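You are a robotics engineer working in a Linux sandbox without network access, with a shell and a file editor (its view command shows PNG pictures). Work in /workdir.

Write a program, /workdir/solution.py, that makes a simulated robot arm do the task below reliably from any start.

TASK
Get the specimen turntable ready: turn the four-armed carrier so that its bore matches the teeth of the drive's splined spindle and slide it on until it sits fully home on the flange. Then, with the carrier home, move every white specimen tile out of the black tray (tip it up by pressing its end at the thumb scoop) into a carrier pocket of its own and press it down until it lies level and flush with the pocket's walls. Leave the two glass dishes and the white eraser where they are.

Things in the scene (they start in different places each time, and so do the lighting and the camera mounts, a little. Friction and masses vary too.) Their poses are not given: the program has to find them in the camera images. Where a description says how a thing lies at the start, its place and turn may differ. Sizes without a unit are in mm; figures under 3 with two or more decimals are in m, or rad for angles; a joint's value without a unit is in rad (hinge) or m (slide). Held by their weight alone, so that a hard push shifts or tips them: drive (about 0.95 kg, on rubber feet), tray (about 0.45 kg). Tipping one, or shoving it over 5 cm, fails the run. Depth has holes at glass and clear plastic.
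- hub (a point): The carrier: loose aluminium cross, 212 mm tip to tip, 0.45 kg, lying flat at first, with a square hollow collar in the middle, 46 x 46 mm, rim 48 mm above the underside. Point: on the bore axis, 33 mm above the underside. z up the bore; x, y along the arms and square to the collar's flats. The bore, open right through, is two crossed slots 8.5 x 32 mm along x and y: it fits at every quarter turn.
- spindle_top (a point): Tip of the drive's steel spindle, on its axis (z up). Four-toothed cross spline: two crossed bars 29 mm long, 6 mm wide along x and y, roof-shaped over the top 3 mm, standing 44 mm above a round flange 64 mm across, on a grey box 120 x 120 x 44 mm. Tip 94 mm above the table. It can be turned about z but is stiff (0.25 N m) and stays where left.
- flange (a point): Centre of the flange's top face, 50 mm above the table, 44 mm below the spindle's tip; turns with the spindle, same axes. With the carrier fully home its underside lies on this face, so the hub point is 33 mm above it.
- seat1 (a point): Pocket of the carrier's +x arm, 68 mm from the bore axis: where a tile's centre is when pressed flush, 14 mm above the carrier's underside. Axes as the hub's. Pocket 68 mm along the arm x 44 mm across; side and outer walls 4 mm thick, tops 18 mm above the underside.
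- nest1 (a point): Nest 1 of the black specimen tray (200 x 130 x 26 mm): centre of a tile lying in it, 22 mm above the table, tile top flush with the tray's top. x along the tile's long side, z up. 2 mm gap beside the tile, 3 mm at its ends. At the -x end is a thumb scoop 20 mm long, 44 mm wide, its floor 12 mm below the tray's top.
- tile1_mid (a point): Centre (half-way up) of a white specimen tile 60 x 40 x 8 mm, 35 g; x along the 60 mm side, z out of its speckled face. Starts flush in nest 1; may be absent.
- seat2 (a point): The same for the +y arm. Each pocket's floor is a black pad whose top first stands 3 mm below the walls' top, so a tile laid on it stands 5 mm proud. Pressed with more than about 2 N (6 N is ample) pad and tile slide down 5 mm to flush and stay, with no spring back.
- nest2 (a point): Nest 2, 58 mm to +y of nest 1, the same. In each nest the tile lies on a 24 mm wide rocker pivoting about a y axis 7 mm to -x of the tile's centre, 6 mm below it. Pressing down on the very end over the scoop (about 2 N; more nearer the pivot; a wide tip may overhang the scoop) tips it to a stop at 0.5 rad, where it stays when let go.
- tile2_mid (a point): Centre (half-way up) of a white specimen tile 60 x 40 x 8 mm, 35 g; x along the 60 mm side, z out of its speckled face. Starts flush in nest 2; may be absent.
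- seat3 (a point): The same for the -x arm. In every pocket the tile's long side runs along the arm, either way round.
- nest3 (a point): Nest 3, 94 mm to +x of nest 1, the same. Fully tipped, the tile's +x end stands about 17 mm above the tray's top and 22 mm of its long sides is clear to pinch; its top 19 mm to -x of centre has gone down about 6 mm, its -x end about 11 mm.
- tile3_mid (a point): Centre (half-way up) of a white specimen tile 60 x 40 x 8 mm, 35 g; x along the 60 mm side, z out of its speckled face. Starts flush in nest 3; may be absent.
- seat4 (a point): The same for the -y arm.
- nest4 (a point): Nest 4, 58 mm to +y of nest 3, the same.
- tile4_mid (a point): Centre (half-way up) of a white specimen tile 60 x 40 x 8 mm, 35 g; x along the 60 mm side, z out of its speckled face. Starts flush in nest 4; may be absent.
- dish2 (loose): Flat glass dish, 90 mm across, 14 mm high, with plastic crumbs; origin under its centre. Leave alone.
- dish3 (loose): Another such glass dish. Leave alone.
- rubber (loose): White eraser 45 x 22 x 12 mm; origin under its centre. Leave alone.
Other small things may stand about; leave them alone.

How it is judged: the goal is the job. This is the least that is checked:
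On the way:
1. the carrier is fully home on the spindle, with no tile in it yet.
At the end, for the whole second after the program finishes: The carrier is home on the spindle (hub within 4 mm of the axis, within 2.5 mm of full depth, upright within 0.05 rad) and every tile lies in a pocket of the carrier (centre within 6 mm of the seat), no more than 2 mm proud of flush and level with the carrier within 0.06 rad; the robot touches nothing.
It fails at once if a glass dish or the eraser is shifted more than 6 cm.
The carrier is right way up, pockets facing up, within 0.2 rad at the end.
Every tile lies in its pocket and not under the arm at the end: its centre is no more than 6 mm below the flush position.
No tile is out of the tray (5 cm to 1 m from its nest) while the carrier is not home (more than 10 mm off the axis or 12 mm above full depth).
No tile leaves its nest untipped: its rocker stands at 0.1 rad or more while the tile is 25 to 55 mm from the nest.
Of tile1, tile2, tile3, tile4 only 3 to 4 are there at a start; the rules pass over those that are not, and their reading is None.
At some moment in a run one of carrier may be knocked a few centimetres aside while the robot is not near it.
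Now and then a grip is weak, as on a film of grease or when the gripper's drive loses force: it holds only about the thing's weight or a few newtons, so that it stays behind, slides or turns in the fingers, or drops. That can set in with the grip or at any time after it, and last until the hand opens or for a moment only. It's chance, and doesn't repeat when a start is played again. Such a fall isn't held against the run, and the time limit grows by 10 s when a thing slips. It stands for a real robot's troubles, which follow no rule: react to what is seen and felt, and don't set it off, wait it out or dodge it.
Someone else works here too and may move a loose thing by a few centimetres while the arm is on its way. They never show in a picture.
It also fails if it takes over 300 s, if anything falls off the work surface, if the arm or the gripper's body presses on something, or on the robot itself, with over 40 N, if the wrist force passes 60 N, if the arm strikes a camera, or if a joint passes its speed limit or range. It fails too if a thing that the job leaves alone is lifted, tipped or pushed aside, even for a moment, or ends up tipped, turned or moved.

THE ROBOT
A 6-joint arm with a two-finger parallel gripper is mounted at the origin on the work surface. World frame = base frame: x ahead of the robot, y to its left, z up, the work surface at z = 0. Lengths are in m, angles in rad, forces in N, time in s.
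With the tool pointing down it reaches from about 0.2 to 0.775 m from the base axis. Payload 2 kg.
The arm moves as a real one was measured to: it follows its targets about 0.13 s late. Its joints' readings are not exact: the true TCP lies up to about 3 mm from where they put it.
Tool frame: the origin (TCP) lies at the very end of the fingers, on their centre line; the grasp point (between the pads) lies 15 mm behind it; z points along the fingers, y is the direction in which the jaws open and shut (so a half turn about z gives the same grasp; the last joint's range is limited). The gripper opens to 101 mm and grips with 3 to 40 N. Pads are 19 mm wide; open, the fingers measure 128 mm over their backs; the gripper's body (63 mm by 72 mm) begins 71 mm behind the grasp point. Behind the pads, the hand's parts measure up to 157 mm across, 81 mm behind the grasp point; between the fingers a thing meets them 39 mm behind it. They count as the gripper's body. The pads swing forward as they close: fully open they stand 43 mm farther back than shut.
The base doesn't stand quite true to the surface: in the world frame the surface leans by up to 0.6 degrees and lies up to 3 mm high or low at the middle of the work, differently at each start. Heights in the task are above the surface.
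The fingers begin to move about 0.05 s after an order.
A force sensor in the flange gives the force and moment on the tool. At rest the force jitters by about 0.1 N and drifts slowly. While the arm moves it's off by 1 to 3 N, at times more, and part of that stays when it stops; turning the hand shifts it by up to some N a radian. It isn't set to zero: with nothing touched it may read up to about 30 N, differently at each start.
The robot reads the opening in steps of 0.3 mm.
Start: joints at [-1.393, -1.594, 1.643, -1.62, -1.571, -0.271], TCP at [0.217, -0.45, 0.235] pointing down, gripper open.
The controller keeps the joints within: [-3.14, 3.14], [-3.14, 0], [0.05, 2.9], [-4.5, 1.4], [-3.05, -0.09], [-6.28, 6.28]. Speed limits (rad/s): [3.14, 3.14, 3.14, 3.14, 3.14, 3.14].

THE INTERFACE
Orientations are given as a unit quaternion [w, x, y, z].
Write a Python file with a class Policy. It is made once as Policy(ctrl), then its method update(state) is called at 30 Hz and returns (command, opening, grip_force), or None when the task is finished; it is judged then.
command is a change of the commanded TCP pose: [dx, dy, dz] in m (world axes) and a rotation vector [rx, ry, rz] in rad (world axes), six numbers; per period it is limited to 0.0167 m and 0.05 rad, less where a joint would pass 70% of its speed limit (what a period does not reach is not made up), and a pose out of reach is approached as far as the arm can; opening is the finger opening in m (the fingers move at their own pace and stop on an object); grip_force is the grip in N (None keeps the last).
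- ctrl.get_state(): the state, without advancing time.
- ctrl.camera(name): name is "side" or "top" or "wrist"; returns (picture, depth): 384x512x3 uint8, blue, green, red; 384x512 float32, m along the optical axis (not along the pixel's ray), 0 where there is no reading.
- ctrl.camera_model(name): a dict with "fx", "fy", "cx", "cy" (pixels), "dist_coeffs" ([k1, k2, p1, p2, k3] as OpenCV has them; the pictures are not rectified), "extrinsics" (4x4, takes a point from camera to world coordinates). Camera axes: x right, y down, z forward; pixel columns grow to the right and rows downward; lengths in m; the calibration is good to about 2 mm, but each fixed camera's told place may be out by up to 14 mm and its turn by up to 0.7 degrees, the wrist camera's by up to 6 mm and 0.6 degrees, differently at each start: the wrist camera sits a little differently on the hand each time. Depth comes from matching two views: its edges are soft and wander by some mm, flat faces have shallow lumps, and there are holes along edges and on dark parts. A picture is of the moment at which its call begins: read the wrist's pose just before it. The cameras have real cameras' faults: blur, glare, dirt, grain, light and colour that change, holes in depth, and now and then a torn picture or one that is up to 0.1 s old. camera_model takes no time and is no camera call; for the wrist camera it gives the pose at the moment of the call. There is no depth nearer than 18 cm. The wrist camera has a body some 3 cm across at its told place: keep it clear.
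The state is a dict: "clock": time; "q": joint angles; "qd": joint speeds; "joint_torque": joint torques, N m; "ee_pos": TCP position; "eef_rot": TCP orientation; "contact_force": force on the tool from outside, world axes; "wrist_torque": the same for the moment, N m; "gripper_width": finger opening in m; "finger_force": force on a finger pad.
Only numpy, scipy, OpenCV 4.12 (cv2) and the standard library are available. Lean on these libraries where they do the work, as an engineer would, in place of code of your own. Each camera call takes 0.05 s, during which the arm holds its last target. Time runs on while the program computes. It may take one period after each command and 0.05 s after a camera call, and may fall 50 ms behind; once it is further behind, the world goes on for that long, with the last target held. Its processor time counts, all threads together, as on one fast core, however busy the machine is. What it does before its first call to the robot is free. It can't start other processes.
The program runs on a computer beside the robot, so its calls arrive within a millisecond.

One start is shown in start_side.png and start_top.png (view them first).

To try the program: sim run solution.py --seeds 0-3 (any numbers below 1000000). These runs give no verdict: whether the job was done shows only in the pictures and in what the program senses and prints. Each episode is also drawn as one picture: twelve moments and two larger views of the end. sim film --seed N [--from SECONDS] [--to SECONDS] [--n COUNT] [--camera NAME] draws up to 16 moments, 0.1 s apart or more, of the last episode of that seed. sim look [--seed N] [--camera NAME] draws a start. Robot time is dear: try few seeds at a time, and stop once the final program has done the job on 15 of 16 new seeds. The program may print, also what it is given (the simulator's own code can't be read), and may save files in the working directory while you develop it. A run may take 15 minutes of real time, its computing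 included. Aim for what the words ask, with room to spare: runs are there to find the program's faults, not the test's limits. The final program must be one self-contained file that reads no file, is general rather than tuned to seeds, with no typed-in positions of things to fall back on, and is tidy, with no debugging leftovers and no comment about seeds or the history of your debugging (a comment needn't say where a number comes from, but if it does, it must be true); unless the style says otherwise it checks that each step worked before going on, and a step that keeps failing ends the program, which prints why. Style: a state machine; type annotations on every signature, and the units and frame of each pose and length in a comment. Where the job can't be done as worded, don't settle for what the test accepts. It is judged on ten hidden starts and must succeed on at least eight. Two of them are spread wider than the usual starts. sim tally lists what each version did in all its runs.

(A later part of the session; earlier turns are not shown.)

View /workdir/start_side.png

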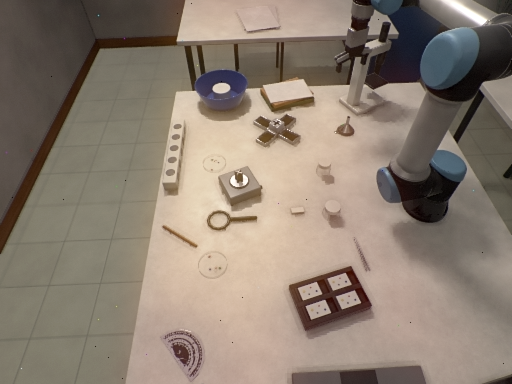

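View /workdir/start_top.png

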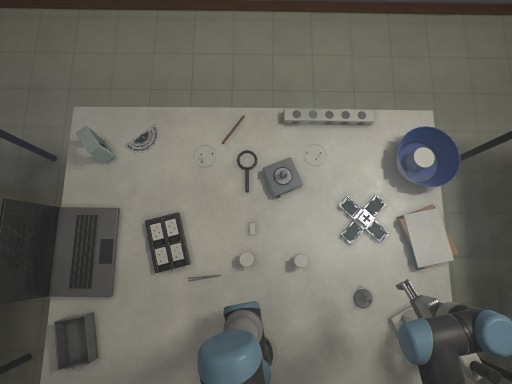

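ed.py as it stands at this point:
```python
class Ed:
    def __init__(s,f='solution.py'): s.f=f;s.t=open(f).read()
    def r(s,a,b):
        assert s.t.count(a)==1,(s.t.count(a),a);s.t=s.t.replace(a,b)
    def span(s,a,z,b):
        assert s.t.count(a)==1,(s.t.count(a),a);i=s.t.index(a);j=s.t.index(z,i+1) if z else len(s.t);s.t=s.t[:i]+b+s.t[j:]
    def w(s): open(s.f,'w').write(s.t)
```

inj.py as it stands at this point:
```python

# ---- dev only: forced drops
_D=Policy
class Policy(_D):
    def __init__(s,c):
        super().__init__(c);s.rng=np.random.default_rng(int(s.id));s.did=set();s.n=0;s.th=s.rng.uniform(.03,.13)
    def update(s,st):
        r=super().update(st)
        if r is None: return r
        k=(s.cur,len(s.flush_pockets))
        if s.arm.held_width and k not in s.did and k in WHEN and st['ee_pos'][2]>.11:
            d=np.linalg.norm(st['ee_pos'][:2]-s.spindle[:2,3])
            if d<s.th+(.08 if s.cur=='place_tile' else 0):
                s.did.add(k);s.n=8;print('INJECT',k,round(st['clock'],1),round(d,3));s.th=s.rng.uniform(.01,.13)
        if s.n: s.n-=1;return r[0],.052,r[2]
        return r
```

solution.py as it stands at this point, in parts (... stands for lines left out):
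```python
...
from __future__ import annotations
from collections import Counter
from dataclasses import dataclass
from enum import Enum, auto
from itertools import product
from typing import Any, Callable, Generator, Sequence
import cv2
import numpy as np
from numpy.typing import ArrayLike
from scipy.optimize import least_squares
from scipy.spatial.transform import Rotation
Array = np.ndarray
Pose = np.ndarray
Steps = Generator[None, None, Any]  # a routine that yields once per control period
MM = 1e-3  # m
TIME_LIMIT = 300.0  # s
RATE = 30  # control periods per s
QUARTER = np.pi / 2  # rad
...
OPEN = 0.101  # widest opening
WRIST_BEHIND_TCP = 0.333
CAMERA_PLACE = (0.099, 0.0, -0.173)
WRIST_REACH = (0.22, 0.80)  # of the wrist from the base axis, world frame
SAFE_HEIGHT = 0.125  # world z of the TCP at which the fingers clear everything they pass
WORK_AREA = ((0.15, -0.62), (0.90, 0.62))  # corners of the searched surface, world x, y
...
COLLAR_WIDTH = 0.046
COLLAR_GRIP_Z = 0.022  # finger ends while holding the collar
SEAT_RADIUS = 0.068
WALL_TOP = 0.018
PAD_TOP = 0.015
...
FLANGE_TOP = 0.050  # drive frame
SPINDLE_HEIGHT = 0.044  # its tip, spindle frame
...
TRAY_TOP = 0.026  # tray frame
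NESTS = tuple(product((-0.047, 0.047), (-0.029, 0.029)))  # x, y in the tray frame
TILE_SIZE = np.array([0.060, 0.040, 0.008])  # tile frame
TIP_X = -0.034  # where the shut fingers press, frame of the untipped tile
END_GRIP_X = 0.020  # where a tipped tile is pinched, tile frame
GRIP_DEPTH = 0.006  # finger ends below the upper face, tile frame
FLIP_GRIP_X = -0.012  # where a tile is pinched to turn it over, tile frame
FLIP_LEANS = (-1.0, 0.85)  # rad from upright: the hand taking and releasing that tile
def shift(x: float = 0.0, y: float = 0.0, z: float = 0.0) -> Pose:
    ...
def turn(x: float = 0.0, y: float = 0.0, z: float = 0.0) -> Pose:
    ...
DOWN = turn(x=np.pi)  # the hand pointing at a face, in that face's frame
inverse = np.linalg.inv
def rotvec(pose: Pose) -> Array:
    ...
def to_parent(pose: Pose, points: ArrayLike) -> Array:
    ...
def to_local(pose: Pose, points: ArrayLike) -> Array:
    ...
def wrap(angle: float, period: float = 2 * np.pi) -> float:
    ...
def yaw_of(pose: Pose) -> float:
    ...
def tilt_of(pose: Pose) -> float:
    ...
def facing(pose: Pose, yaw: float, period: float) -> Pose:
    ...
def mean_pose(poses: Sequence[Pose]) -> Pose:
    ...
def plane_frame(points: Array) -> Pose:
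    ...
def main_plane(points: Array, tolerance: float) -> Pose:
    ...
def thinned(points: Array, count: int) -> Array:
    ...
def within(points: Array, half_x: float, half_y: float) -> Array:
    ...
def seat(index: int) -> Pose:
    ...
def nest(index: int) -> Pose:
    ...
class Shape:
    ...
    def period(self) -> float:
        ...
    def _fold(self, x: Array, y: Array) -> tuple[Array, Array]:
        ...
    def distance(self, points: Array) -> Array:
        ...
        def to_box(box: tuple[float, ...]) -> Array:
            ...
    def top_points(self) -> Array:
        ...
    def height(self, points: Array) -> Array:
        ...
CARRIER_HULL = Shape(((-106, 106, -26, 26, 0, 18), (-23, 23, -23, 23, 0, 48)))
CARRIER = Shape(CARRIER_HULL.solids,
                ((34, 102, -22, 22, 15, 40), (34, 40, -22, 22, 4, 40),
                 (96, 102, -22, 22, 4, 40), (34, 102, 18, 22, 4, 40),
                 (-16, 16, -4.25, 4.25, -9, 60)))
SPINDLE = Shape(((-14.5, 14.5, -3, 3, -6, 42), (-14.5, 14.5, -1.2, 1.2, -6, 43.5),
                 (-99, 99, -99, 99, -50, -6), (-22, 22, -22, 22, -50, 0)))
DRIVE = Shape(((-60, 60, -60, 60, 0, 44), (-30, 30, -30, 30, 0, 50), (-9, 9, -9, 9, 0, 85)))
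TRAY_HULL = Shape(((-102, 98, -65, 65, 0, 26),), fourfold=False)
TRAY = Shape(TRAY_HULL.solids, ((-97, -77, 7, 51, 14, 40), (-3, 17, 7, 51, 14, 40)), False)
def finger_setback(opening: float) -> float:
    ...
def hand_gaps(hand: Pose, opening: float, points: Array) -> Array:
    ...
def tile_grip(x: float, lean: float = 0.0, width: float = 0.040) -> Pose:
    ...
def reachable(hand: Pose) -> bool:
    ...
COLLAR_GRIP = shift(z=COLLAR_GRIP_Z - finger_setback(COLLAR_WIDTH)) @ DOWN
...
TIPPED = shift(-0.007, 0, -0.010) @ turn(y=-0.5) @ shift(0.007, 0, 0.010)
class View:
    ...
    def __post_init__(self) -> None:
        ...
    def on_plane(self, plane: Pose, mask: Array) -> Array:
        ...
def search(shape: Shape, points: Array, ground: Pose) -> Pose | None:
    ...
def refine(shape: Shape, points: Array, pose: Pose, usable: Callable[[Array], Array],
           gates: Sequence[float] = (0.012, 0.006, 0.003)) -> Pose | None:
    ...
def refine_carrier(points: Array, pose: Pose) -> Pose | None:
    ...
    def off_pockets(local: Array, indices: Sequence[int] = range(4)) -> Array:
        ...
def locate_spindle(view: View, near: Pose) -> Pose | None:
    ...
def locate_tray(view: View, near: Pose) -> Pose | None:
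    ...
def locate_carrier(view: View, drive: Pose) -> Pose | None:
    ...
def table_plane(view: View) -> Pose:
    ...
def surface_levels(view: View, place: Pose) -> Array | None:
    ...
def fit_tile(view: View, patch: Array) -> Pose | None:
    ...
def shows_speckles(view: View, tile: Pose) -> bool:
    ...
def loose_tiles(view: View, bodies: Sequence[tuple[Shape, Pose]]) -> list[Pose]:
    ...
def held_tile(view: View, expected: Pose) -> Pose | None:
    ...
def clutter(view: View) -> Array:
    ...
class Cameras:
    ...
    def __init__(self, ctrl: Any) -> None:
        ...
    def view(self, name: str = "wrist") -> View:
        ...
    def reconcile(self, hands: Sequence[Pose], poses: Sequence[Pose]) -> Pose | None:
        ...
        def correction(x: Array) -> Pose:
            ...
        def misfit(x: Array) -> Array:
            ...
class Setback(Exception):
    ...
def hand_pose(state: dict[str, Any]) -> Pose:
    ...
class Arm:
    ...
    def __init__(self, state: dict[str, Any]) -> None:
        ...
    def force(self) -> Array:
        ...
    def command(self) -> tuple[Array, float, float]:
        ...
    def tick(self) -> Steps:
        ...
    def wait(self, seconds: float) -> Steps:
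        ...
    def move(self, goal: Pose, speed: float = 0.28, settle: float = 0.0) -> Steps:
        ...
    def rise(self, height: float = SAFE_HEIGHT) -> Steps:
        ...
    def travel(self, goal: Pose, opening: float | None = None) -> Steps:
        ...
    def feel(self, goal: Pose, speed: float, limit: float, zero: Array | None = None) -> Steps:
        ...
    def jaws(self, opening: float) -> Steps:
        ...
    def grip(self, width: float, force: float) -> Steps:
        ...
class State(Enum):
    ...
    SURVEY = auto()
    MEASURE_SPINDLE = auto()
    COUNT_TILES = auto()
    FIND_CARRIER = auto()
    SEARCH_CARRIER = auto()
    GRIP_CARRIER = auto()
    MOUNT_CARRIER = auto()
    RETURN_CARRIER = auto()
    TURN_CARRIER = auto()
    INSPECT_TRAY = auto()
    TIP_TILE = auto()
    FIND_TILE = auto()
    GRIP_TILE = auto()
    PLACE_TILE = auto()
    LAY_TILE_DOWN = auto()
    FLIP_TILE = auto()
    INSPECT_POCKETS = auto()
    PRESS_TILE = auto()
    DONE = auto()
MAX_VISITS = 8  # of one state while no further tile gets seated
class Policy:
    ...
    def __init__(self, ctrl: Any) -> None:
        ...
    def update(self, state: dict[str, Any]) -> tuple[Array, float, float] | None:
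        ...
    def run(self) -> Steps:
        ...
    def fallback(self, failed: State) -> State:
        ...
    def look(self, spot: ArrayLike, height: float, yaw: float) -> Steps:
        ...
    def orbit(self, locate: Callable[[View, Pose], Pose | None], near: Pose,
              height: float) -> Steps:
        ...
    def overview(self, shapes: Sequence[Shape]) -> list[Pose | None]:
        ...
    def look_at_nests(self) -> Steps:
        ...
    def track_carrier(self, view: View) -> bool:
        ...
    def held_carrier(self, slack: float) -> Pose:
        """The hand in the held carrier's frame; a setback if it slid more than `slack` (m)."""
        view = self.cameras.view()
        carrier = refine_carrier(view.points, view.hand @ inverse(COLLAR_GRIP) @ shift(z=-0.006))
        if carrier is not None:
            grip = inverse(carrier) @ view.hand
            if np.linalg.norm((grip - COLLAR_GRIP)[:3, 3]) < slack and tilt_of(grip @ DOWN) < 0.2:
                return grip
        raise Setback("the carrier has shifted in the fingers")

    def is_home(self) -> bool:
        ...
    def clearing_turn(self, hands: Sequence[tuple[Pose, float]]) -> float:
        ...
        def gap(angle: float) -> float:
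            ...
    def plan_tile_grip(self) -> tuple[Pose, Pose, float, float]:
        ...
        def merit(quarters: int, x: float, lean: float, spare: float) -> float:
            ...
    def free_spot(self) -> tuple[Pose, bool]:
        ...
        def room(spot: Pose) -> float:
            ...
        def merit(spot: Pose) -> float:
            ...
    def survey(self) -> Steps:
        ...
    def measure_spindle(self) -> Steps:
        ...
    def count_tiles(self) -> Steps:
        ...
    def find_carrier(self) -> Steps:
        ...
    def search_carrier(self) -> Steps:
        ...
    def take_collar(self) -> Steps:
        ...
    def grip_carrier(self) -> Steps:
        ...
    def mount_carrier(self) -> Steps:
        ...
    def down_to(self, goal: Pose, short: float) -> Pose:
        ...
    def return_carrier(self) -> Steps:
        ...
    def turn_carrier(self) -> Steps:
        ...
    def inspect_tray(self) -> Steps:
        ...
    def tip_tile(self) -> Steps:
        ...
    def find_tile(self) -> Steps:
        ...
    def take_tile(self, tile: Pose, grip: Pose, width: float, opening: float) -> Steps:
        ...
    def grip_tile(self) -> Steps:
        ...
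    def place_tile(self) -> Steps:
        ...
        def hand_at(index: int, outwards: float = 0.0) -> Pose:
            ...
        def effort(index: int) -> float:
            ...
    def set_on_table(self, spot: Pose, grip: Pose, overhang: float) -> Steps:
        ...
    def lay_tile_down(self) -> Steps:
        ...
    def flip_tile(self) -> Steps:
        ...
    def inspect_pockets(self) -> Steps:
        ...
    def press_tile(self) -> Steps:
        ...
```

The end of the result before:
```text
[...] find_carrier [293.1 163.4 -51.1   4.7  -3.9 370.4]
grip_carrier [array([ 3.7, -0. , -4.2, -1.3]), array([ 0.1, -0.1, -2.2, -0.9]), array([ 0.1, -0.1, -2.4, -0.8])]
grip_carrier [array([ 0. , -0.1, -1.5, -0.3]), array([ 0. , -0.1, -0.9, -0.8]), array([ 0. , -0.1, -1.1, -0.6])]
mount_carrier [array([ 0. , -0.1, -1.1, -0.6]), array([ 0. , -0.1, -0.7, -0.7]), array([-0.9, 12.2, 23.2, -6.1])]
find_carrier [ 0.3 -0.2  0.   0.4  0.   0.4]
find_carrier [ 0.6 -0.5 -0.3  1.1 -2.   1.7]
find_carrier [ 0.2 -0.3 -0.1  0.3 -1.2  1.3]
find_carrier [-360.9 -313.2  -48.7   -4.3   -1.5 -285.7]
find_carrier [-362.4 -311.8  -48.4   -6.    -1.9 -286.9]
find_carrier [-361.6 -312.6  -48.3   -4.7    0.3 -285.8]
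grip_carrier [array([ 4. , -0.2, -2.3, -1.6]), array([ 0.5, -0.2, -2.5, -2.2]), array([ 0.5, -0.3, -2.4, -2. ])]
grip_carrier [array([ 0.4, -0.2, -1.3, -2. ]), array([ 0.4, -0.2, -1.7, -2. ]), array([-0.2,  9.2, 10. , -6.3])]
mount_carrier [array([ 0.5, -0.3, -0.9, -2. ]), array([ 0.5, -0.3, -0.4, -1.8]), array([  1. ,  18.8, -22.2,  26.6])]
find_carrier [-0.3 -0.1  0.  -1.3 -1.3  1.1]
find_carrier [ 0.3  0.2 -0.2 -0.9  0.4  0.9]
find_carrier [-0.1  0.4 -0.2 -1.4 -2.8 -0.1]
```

```bash
cd /workdir; python3 - <<'E'
from ed import Ed
e=Ed()
e.r('''        carrier = refine_carrier(view.points, view.hand @ inverse(COLLAR_GRIP) @ shift(z=-0.006))
''','''        expected = view.hand @ inverse(COLLAR_GRIP)
        pads = within(to_local(expected, view.points), 0.015, 0.09)
        pads = pads[(abs(pads[:, 1]) > 0.05) & (abs(pads[:, 2]) < 0.02)]
        slide = np.median(pads[:, 2]) - PAD_TOP if len(pads) else 0.0  # m, carrier's z
        carrier = refine_carrier(view.points, expected @ shift(z=slide))
''')
e.w()
i=Ed('inj.py')
i.r("s.n=8;","s.n=WHEN[k];");i.r("r[0],.052,r[2]","r[0],(.052 if s.cur=='mount_carrier' else .0415),r[2]");i.w()
E
(cat solution.py hooks.py inj.py; echo "WHEN={('mount_carrier',0):8,('place_tile',0):2,('place_tile',1):6,('place_tile',2):1}") | sed "s/.08 if s.cur/.04 if s.cur/" > dev2.py; mv d/t_* old; time sim run dev2.py --seeds 3-6; tail -n 90 d/t_* | grep -v -E "tip_tile|press_tile|survey|count_t"
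```

```text
seed 3: ran (216.42 s, 4.12 s of it while the program computed)
  peaks (forces smoothed over 0.04 s; joint_speed as a share of its limit): {'wrist_N': 8.86, 'joint_speed': 0.56}; upsets: ['carrier was moved 25 mm at 1.3 s', 'carrier knocked at 41.7 s']
  printed:
    id 219489620
    INJECT ('mount_carrier', 0) 29.3 0.047
    29.8 s, MOUNT_CARRIER: it slipped out of the fingers.
    35.1 s, FIND_CARRIER: the views of it disagree.
    INJECT ('place_tile', 0) 81.9 0.126
    82.1 s, PLACE_TILE: it slipped out of the fingers.
    INJECT ('place_tile', 1) 133.9 0.15
    134.3 s, PLACE_TILE: it slipped out of the fingers.
    138.7 s, GRIP_TILE: the fingers closed to 27 mm, not 40 mm.
    Giving up at FIND_TILE: the fingers closed to 27 mm, not 40 mm.
seed 4: ran (255.62 s, 5.03 s of it while the program computed)
  peaks (forces smoothed over 0.04 s; joint_speed as a share of its limit): {'wrist_N': 11.73, 'joint_speed': 0.57}
  printed:
    id 219489620
    INJECT ('mount_carrier', 0) 29.8 0.051
    30.3 s, MOUNT_CARRIER: it slipped out of the fingers.
    35.6 s, FIND_CARRIER: the views of it disagree.
    47.8 s, GRIP_CARRIER: the carrier has shifted in the fingers.
    48.3 s, RETURN_CARRIER: it slipped out of the fingers.
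    48.8 s, FIND_CARRIER: the hand ran into something.
    61.1 s, GRIP_CARRIER: the carrier has shifted in the fingers.
    61.5 s, RETURN_CARRIER: it slipped out of the fingers.
    62.0 s, FIND_CARRIER: the hand ran into something.
    INJECT ('place_tile', 0) 101.1 0.129
    101.3 s, PLACE_TILE: it slipped out of the fingers.
    INJECT ('place_tile', 1) 162.1 0.147
    162.4 s, PLACE_TILE: it slipped out of the fingers.
    INJECT ('place_tile', 2) 221.7 0.16
    Done: the carrier is home and 4 tiles lie flush.
seed 5: ran (201.13 s, 3.5 s of it while the program computed)
  peaks (forces smoothed over 0.04 s; joint_speed as a share of its limit): {'wrist_N': 10.86, 'joint_speed': 0.43}; upsets: ['carrier knocked at 30.0 s']
  printed:
    id 219489465
    INJECT ('mount_carrier', 0) 29.4 0.07
    29.8 s, MOUNT_CARRIER: it slipped out of the fingers.
    39.8 s, GRIP_CARRIER: the carrier has shifted in the fingers.
    40.2 s, RETURN_CARRIER: it slipped out of the fingers.
    INJECT ('place_tile', 0) 77.7 0.135
    77.9 s, PLACE_TILE: it slipped out of the fingers.
    No room or time to turn a fallen tile over: it goes in face down.
    INJECT ('place_tile', 1) 130.9 0.137
    131.2 s, PLACE_TILE: it slipped out of the fingers.
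    No room or time to turn a fallen tile over: it goes in face down.
    INJECT ('place_tile', 2) 160.2 0.141
    No room or time to turn a fallen tile over: it goes in face down.
    Done: the carrier is home and 4 tiles lie flush.
seed 6: ran (224.21 s, 4.54 s of it while the program computed)
  peaks (forces smoothed over 0.04 s; joint_speed as a share of its limit): {'wrist_N': 10.44, 'joint_speed': 0.53}; upsets: ['carrier knocked at 9.2 s']
  printed:
    id 219489737
    INJECT ('mount_carrier', 0) 30.0 0.076
    30.5 s, MOUNT_CARRIER: it slipped out of the fingers.
    33.6 s, FIND_CARRIER: it is not to be seen where it was expected.
    INJECT ('place_tile', 0) 73.7 0.083
    74.0 s, PLACE_TILE: it slipped out of the fingers.
    INJECT ('place_tile', 1) 109.0 0.129
    109.4 s, PLACE_TILE: it slipped out of the fingers.
    165.2 s, GRIP_TILE: the fingers closed to 26 mm, not 40 mm.
    173.5 s, GRIP_TILE: the fingers closed to 26 mm, not 40 mm.
    181.6 s, GRIP_TILE: the fingers closed to 26 mm, not 40 mm.
    189.8 s, GRIP_TILE: the fingers closed to 26 mm, not 40 mm.
    198.0 s, GRIP_TILE: the fingers closed to 26 mm, not 40 mm.
    206.2 s, GRIP_TILE: the fingers closed to 26 mm, not 40 mm.
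    214.4 s, GRIP_TILE: the fingers closed to 26 mm, not 40 mm.
    222.6 s, GRIP_TILE: the fingers closed to 26 mm, not 40 mm.
    Giving up at FIND_TILE: the fingers closed to 26 mm, not 40 mm.
seed 3 drawn, picture: /workdir/pics/film_16_3.png
seed 4 drawn, picture: /workdir/pics/film_16_4.png
seed 5 drawn, picture: /workdir/pics/film_16_5.png
seed 6 drawn, picture: /workdir/pics/film_16_6.png
4 run
==> d/t_219489465.txt <==
0.1 measure_spindle hit15.0 [685.1 143.5  52.6  11.4  -7.3 595.7] corr [-4.  -2.8 -3.   4.   0.4  0. ]
15.7 find_carrier corr [-4.1 -3.  -3.   2.9 -0.1  0. ] [-370.8 -213.7  -48.5   -3.    -0.6 -221.3]
22.3 grip_carrier 
26.9 mount_carrier 
29.8 find_carrier corr [-3.8 -3.4 -3.   1.7 -1.2 -1. ] [ -89.8 -159.1  -50.1   -3.     0.3   54.8]
35.1 grip_carrier 
39.8 return_carrier 
40.2 find_carrier corr [-3.9 -3.4 -3.   1.7 -1.4 -1. ] [ -89.8 -159.   -49.9    4.9   -1.7   53.8]
46.3 grip_carrier 
50.7 mount_carrier hit2.7
58.2 find_carrier corr [-3.7 -3.5 -3.   1.4 -2.4 -3.9] [ 0.8 -0.2 -0.2  3.7 -0.2 -0.6]
64.2 inspect_tray -0.0/0.8 0.1/0.6 0.0/0.3 0.0/0.3
70.5 find_tile [  0.2   2.1  -0.6 -13.5  13.7  -7. ] down=False z=30 tilt=0.48
72.5 grip_tile [20.  0.] 0.04
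76.2 place_tile 
77.9 find_tile [ 156.9   56.  -108.1  145.4  485.1  526.7] down=False z=10 tilt=0.02
83.2 grip_tile [20.  0.] None
83.2 turn_carrier 
89.5 inspect_pockets -7.4/0.8 -5.1/0.4 -3.1/0.4 -6.6/0.4 [  1.   -0.   -0.3   6.8   2.  300.6]
91.1 inspect_tray -16.1/17.3 0.1/0.6 0.1/0.5 0.0/0.1
99.1 find_tile [  1.5   1.   -1.2 -15.9  18.7  -3.4] down=False z=30 tilt=0.48
101.1 grip_tile [20.  0.] 0.04
104.8 place_tile held [  0.   -1.2 -10.1] [  0.6  -0.8  -0.2   5.6  -0.5 302.8]
110.1 inspect_pockets -6.7/0.3 -4.9/0.5 3.8/0.6 -7.1/0.3 [  1.2  -0.4  -0.1  -2.7  -2.3 300.8]
115.8 inspect_pockets -6.9/0.6 -4.9/0.7 -0.0/0.2 -7.1/0.3 [  1.1  -0.3  -0.1   0.2  -1.3 303.5]
117.7 inspect_tray -16.0/17.1 -16.1/14.4 -0.0/0.4 0.0/0.0
123.8 find_tile [  1.   -1.1  -0.6 -14.2   4.9  -2.3] down=False z=29 tilt=0.49
125.8 grip_tile [20.  0.] 0.04
129.6 place_tile 
131.2 find_tile [ 82.7  46.6 -58.5  86.4 490.  321.7] down=False z=18 tilt=0.02
134.4 grip_tile [6. 0.] 0.04
138.7 place_tile held [ 0.  -0.5 -6.1] [  1.   -0.2  -0.2  -1.3   0.7 304.6]
143.6 inspect_pockets 0.1/0.3 -5.1/0.1 0.3/0.4 -6.7/0.2 [  0.9  -0.3  -0.2   2.1   1.4 302.6]
145.3 inspect_tray -15.6/18.2 -15.8/15.0 -14.7/17.0 0.0/0.1
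153.2 find_tile [  2.    0.5  -1.  -19.4   1.4   7.9] down=False z=30 tilt=0.49
155.3 grip_tile [20.  0.] 0.04
159.0 place_tile held [ -2.8  -7.  -71.3] [  1.1  -0.9  -0.2  -0.8   3.4 304.8]
164.6 inspect_pockets 0.3/0.4 -4.8/0.4 0.2/0.2 0.3/0.6 [  1.2  -0.4  -0.2   0.6  -1.8 302.9]
166.3 inspect_tray -15.8/20.0 -16.1/18.6 -14.9/19.1 -15.1/19.6
168.3 find_tile [ 69.4  -2.2 -60.3 124.9 480.5 500.8] down=False z=10 tilt=0.01
181.5 grip_tile [   7.7 -350. ] 0.04
185.5 place_tile held [ 1.2 -0.6  9.1] [  0.3   0.1  -0.3   7.8  -0.7 299. ]
191.9 inspect_pockets 0.3/0.1 2.2/0.2 0.1/0.1 0.6/0.3 [  1.   -0.6  -0.1   0.2   1.1 302.1]
197.4 inspect_pockets 0.3/0.3 -0.1/0.2 0.1/0.2 0.5/0.5 [  1.1  -0.6  -0.1   1.    0.3 304.3]

==> d/t_219489620.txt <==
0.1 measure_spindle hit17.1 [ 594.5   51.3   54.4    3.3    0.2 1451.9] corr [-0.5 -1.6 -5.1 -1.2  2.6  0. ]
16.2 find_carrier corr [-0.4 -1.6 -5.1 -2.1  1.9  0. ] [-303.    -5.6  -49.2   -2.6    2.7 -268.9]
23.2 grip_carrier 
27.7 mount_carrier 
30.3 find_carrier 
35.6 search_carrier 
37.3 find_carrier corr [-0.3 -1.7 -5.1 -2.3  1.6  0.8] [-161.3  114.8  -49.9   -1.6    1.9 -381.3]
43.5 grip_carrier 
47.8 return_carrier 
48.3 find_carrier 
48.8 search_carrier 
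50.8 find_carrier corr [-0.3 -1.7 -5.1 -2.3  1.2  0.8] [-160.8  115.   -49.9   -1.3    1.8 -375.7]
56.8 grip_carrier 
61.1 return_carrier 
61.5 find_carrier 
62.0 search_carrier 
64.1 find_carrier corr [-0.2 -1.7 -5.1 -2.4  0.9  0.8] [-160.3  115.2  -49.9   -1.8    0.9 -370.4]
70.0 grip_carrier 
74.3 mount_carrier hit3.0
81.8 find_carrier corr [-0.2 -1.7 -5.1 -2.5  0.7  2.4] [ 0.7 -0.3 -0.3  0.1  0.2 -0.2]
87.8 inspect_tray 0.0/0.6 0.1/0.2 0.1/0.4 0.1/0.4
94.0 find_tile [  0.7   0.9  -0.5   2.4  -3.1 -11.2] down=False z=32 tilt=0.50
96.0 grip_tile [20.  0.] 0.04
99.7 place_tile 
101.3 find_tile [    0.8   -71.1   -23.1  -293.7   433.5 -1193.8] down=True z=12 tilt=0.01
104.5 grip_tile [6. 0.] 0.04
108.4 lay_tile_down 
115.3 find_tile [  -82.2  -392.4    23.8  -321.2   412.6 -1272.1] down=True z=13 tilt=0.01
119.1 flip_tile hit31.4
129.5 find_tile [  -82.5  -391.5    24.   -330.8   419.2 -1275.1] down=False z=13 tilt=0.00
131.5 grip_tile [6. 0.] 0.04
135.2 place_tile held [ 0.4 -0.   7.1] hit0.4 [ 0.4  0.2  0.  -3.7 -2.4 -3.8]
140.4 inspect_pockets -4.5/0.3 2.6/0.3 -5.2/0.7 -7.2/0.3 [ 0.7 -0.2 -0.2 -1.9  1.4 -4.3]
146.1 inspect_pockets -4.6/0.1 -0.1/0.3 -5.1/0.3 -7.3/0.5 [ 0.8  0.  -0.2 -0.7  0.6  5.3]
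148.0 inspect_tray -14.6/17.9 0.1/0.2 0.1/0.4 0.1/0.5
154.9 find_tile [ 2.   1.6 -0.9 -4.8  6.  -9.9] down=False z=32 tilt=0.49
157.0 grip_tile [20.  0.] 0.04
160.6 place_tile 
162.4 find_tile [  48.4 -129.6  -49.   311.8  424.9 1226.9] down=True z=12 tilt=0.01
165.6 grip_tile [6. 0.] 0.04
169.4 lay_tile_down 
175.6 find_tile [  -82.   -450.2    23.7  -340.1   406.9 -1347. ] down=True z=13 tilt=0.01
179.4 flip_tile hit31.4
189.8 find_tile [  -82.7  -449.5    24.1  -334.    424.  -1276.6] down=False z=13 tilt=0.01
191.8 grip_tile [6. 0.] 0.04
195.6 place_tile held [ 0.4 -0.1  4.9] hit0.2 [ 0.  -0.1 -0.1  2.7 -1.6  3.9]
200.9 inspect_pockets -4.4/0.4 0.2/0.2 2.1/0.3 -7.5/0.6 [ 0.6 -0.  -0.2 -1.8  0.   1.8]
206.7 inspect_pockets -4.6/0.1 0.1/0.3 -0.0/0.0 -7.5/1.0 [ 0.7 -0.2 -0.2  0.2 -0.2  2.1]
208.6 inspect_tray -14.4/19.7 -15.7/16.0 0.1/0.3 0.1/0.5
214.6 find_tile [ 1.9 -1.  -0.5 -7.4 -7.5 14.2] down=False z=32 tilt=0.50
216.7 grip_tile [20.  0.] 0.04
220.3 place_tile held [ -3.1  -6.7 -69.3] [ 0.5 -1.1 -0.3  1.7  0.9  5.1]
225.7 inspect_pockets -4.5/0.2 0.4/0.7 0.2/0.6 -0.0/0.4 [ 0.6 -0.3 -0.3 -0.6 -1.9  0.9]
227.5 inspect_tray -15.5/16.9 -15.9/16.2 -14.0/15.3 0.1/0.3
233.9 find_tile [ 2.  -0.1 -1.  -1.8 -0.6  4.8] down=False z=32 tilt=0.50
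235.9 grip_tile [20.  0.] 0.04
239.6 place_tile held [-0.7 -0.3  0.5] hit1.4 [  1.5  -0.5  -0.2 -14.8  -0.2   5.8]
246.2 inspect_pockets 3.1/0.2 0.1/0.5 0.3/0.6 0.3/0.4 [ 0.7 -0.4 -0.2  0.6  0.5  9.7]
251.7 inspect_pockets 0.0/0.1 0.2/0.5 0.2/0.5 0.3/0.5 [ 0.8 -0.7 -0.2 -0.5 -0.  10. ]

==> d/t_219489737.txt <==
0.1 measure_spindle hit7.4 [682.4  69.   53.8   5.3  -0.2 800.4] corr [-0.8 -3.6  4.6 -3.   2.5  0. ]
16.9 find_carrier corr [-0.6 -3.4  4.6 -3.   1.8  0. ] [  16.1  269.1  -50.5    1.7    1.7 -342.9]
23.8 grip_carrier 
28.1 mount_carrier 
30.5 find_carrier 
33.6 search_carrier 
34.9 find_carrier corr [-0.6 -3.5  4.6 -3.7  1.1  0.5] [-16.8 243.4 -50.5   3.6   0.9 -71.8]
41.2 grip_carrier 
45.5 mount_carrier hit2.7
53.2 find_carrier corr [-0.6 -3.6  4.6 -4.3  1.   0.4] [ 0.9 -0.1 -0.2  1.2  0.8 -0.5]
59.3 inspect_tray 0.1/0.5 -12.3/23.7 0.2/0.3 0.2/0.2
65.8 find_tile [ 0.3  1.1 -0.4 21.4 14.9 -0.4] down=False z=32 tilt=0.48
67.9 grip_tile [20.  0.] 0.04
71.5 place_tile 
74.0 find_tile [ 356.6  181.2 -140.    78.6  483.1  307.6] down=False z=80 tilt=0.01
77.1 grip_tile [6. 0.] 0.04
81.7 place_tile held [-0.  -0.3  1.3] hit0.2 [ 0.6  0.  -0.1  0.2 -0.1  0.1]
85.9 inspect_pockets -5.7/0.2 3.3/0.5 -7.8/0.3 -4.4/0.1 [ 0.8 -0.2 -0.2 -0.1  1.7 -0.1]
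91.4 inspect_pockets -5.7/0.1 0.0/0.5 -7.8/0.4 -4.5/0.8 [ 1.   0.  -0.1 -0.2  1.2  5.2]
93.3 inspect_tray -16.0/16.8 -12.6/24.8 0.2/0.0 0.1/0.1
101.6 find_tile [  0.5  -0.6  -0.4  16.6  14.2 -13. ] down=False z=32 tilt=0.48
103.6 grip_tile [20.  0.] 0.04
107.3 place_tile 
109.4 find_tile [ 235.9  121.5 -152.1  -94.1  496.  -377.5] down=True z=11 tilt=0.01
112.5 grip_tile [20.  0.] None
112.5 turn_carrier 
118.9 inspect_pockets -5.8/0.7 -0.1/0.1 -7.3/0.5 -4.4/0.3 [   1.2   -0.1   -0.2    2.     2.3 -146.3]
120.5 inspect_tray -16.3/16.2 -12.5/24.2 -15.3/17.6 0.2/0.0
127.3 find_tile [ 1.8 -0.1 -1.  17.6 19.4  2.3] down=False z=32 tilt=0.48
129.3 grip_tile [20.  0.] 0.04
133.0 place_tile held [  0.   -0.2 -18. ] hit0.5 [   1.    -0.6   -0.1    0.9    4.6 -148. ]
138.5 inspect_pockets -6.2/0.3 0.3/0.4 -7.4/0.2 3.0/0.4 [   1.3   -0.1   -0.2    2.9   -1.  -144.3]
144.1 inspect_pockets -6.2/0.5 0.3/0.2 -7.4/0.4 0.2/0.2 [   1.3   -0.1   -0.2    2.6    0.1 -145.3]
145.9 inspect_tray -16.0/16.9 -12.5/23.3 -15.2/18.9 -15.4/17.3
148.1 find_tile [ 235.7   63.8 -151.6  -72.1  496.5 -354.3] down=True z=11 tilt=0.02
161.8 grip_tile hit7.7
165.2 find_tile [ 235.7   63.8 -151.7 -103.2  496.9 -392.2] down=True z=11 tilt=0.01
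169.1 grip_tile hit10.0
173.5 find_tile [ 235.7   63.9 -151.7  -96.1  497.2 -380.7] down=True z=11 tilt=0.01
177.3 grip_tile hit10.0
181.6 find_tile [ 235.7   64.2 -151.6  -98.7  496.9 -393.2] down=True z=11 tilt=0.01
185.4 grip_tile hit10.0
189.8 find_tile [ 235.5   63.6 -151.6 -104.3  497.3 -395. ] down=True z=11 tilt=0.01
193.6 grip_tile hit9.4
198.0 find_tile [ 235.8   64.2 -151.7  -93.6  497.  -375.4] down=True z=11 tilt=0.01
201.9 grip_tile hit10.6
206.2 find_tile [ 235.6   64.  -151.7  -97.2  495.5 -388. ] down=True z=11 tilt=0.01
210.0 grip_tile hit10.0
214.4 find_tile [ 236.    64.2 -151.8 -100.1  495.6 -395.8] down=True z=11 tilt=0.01
218.2 grip_tile hit10.6

real	7m53.545s
user	0m0.035s
sys	0m0.003s
```

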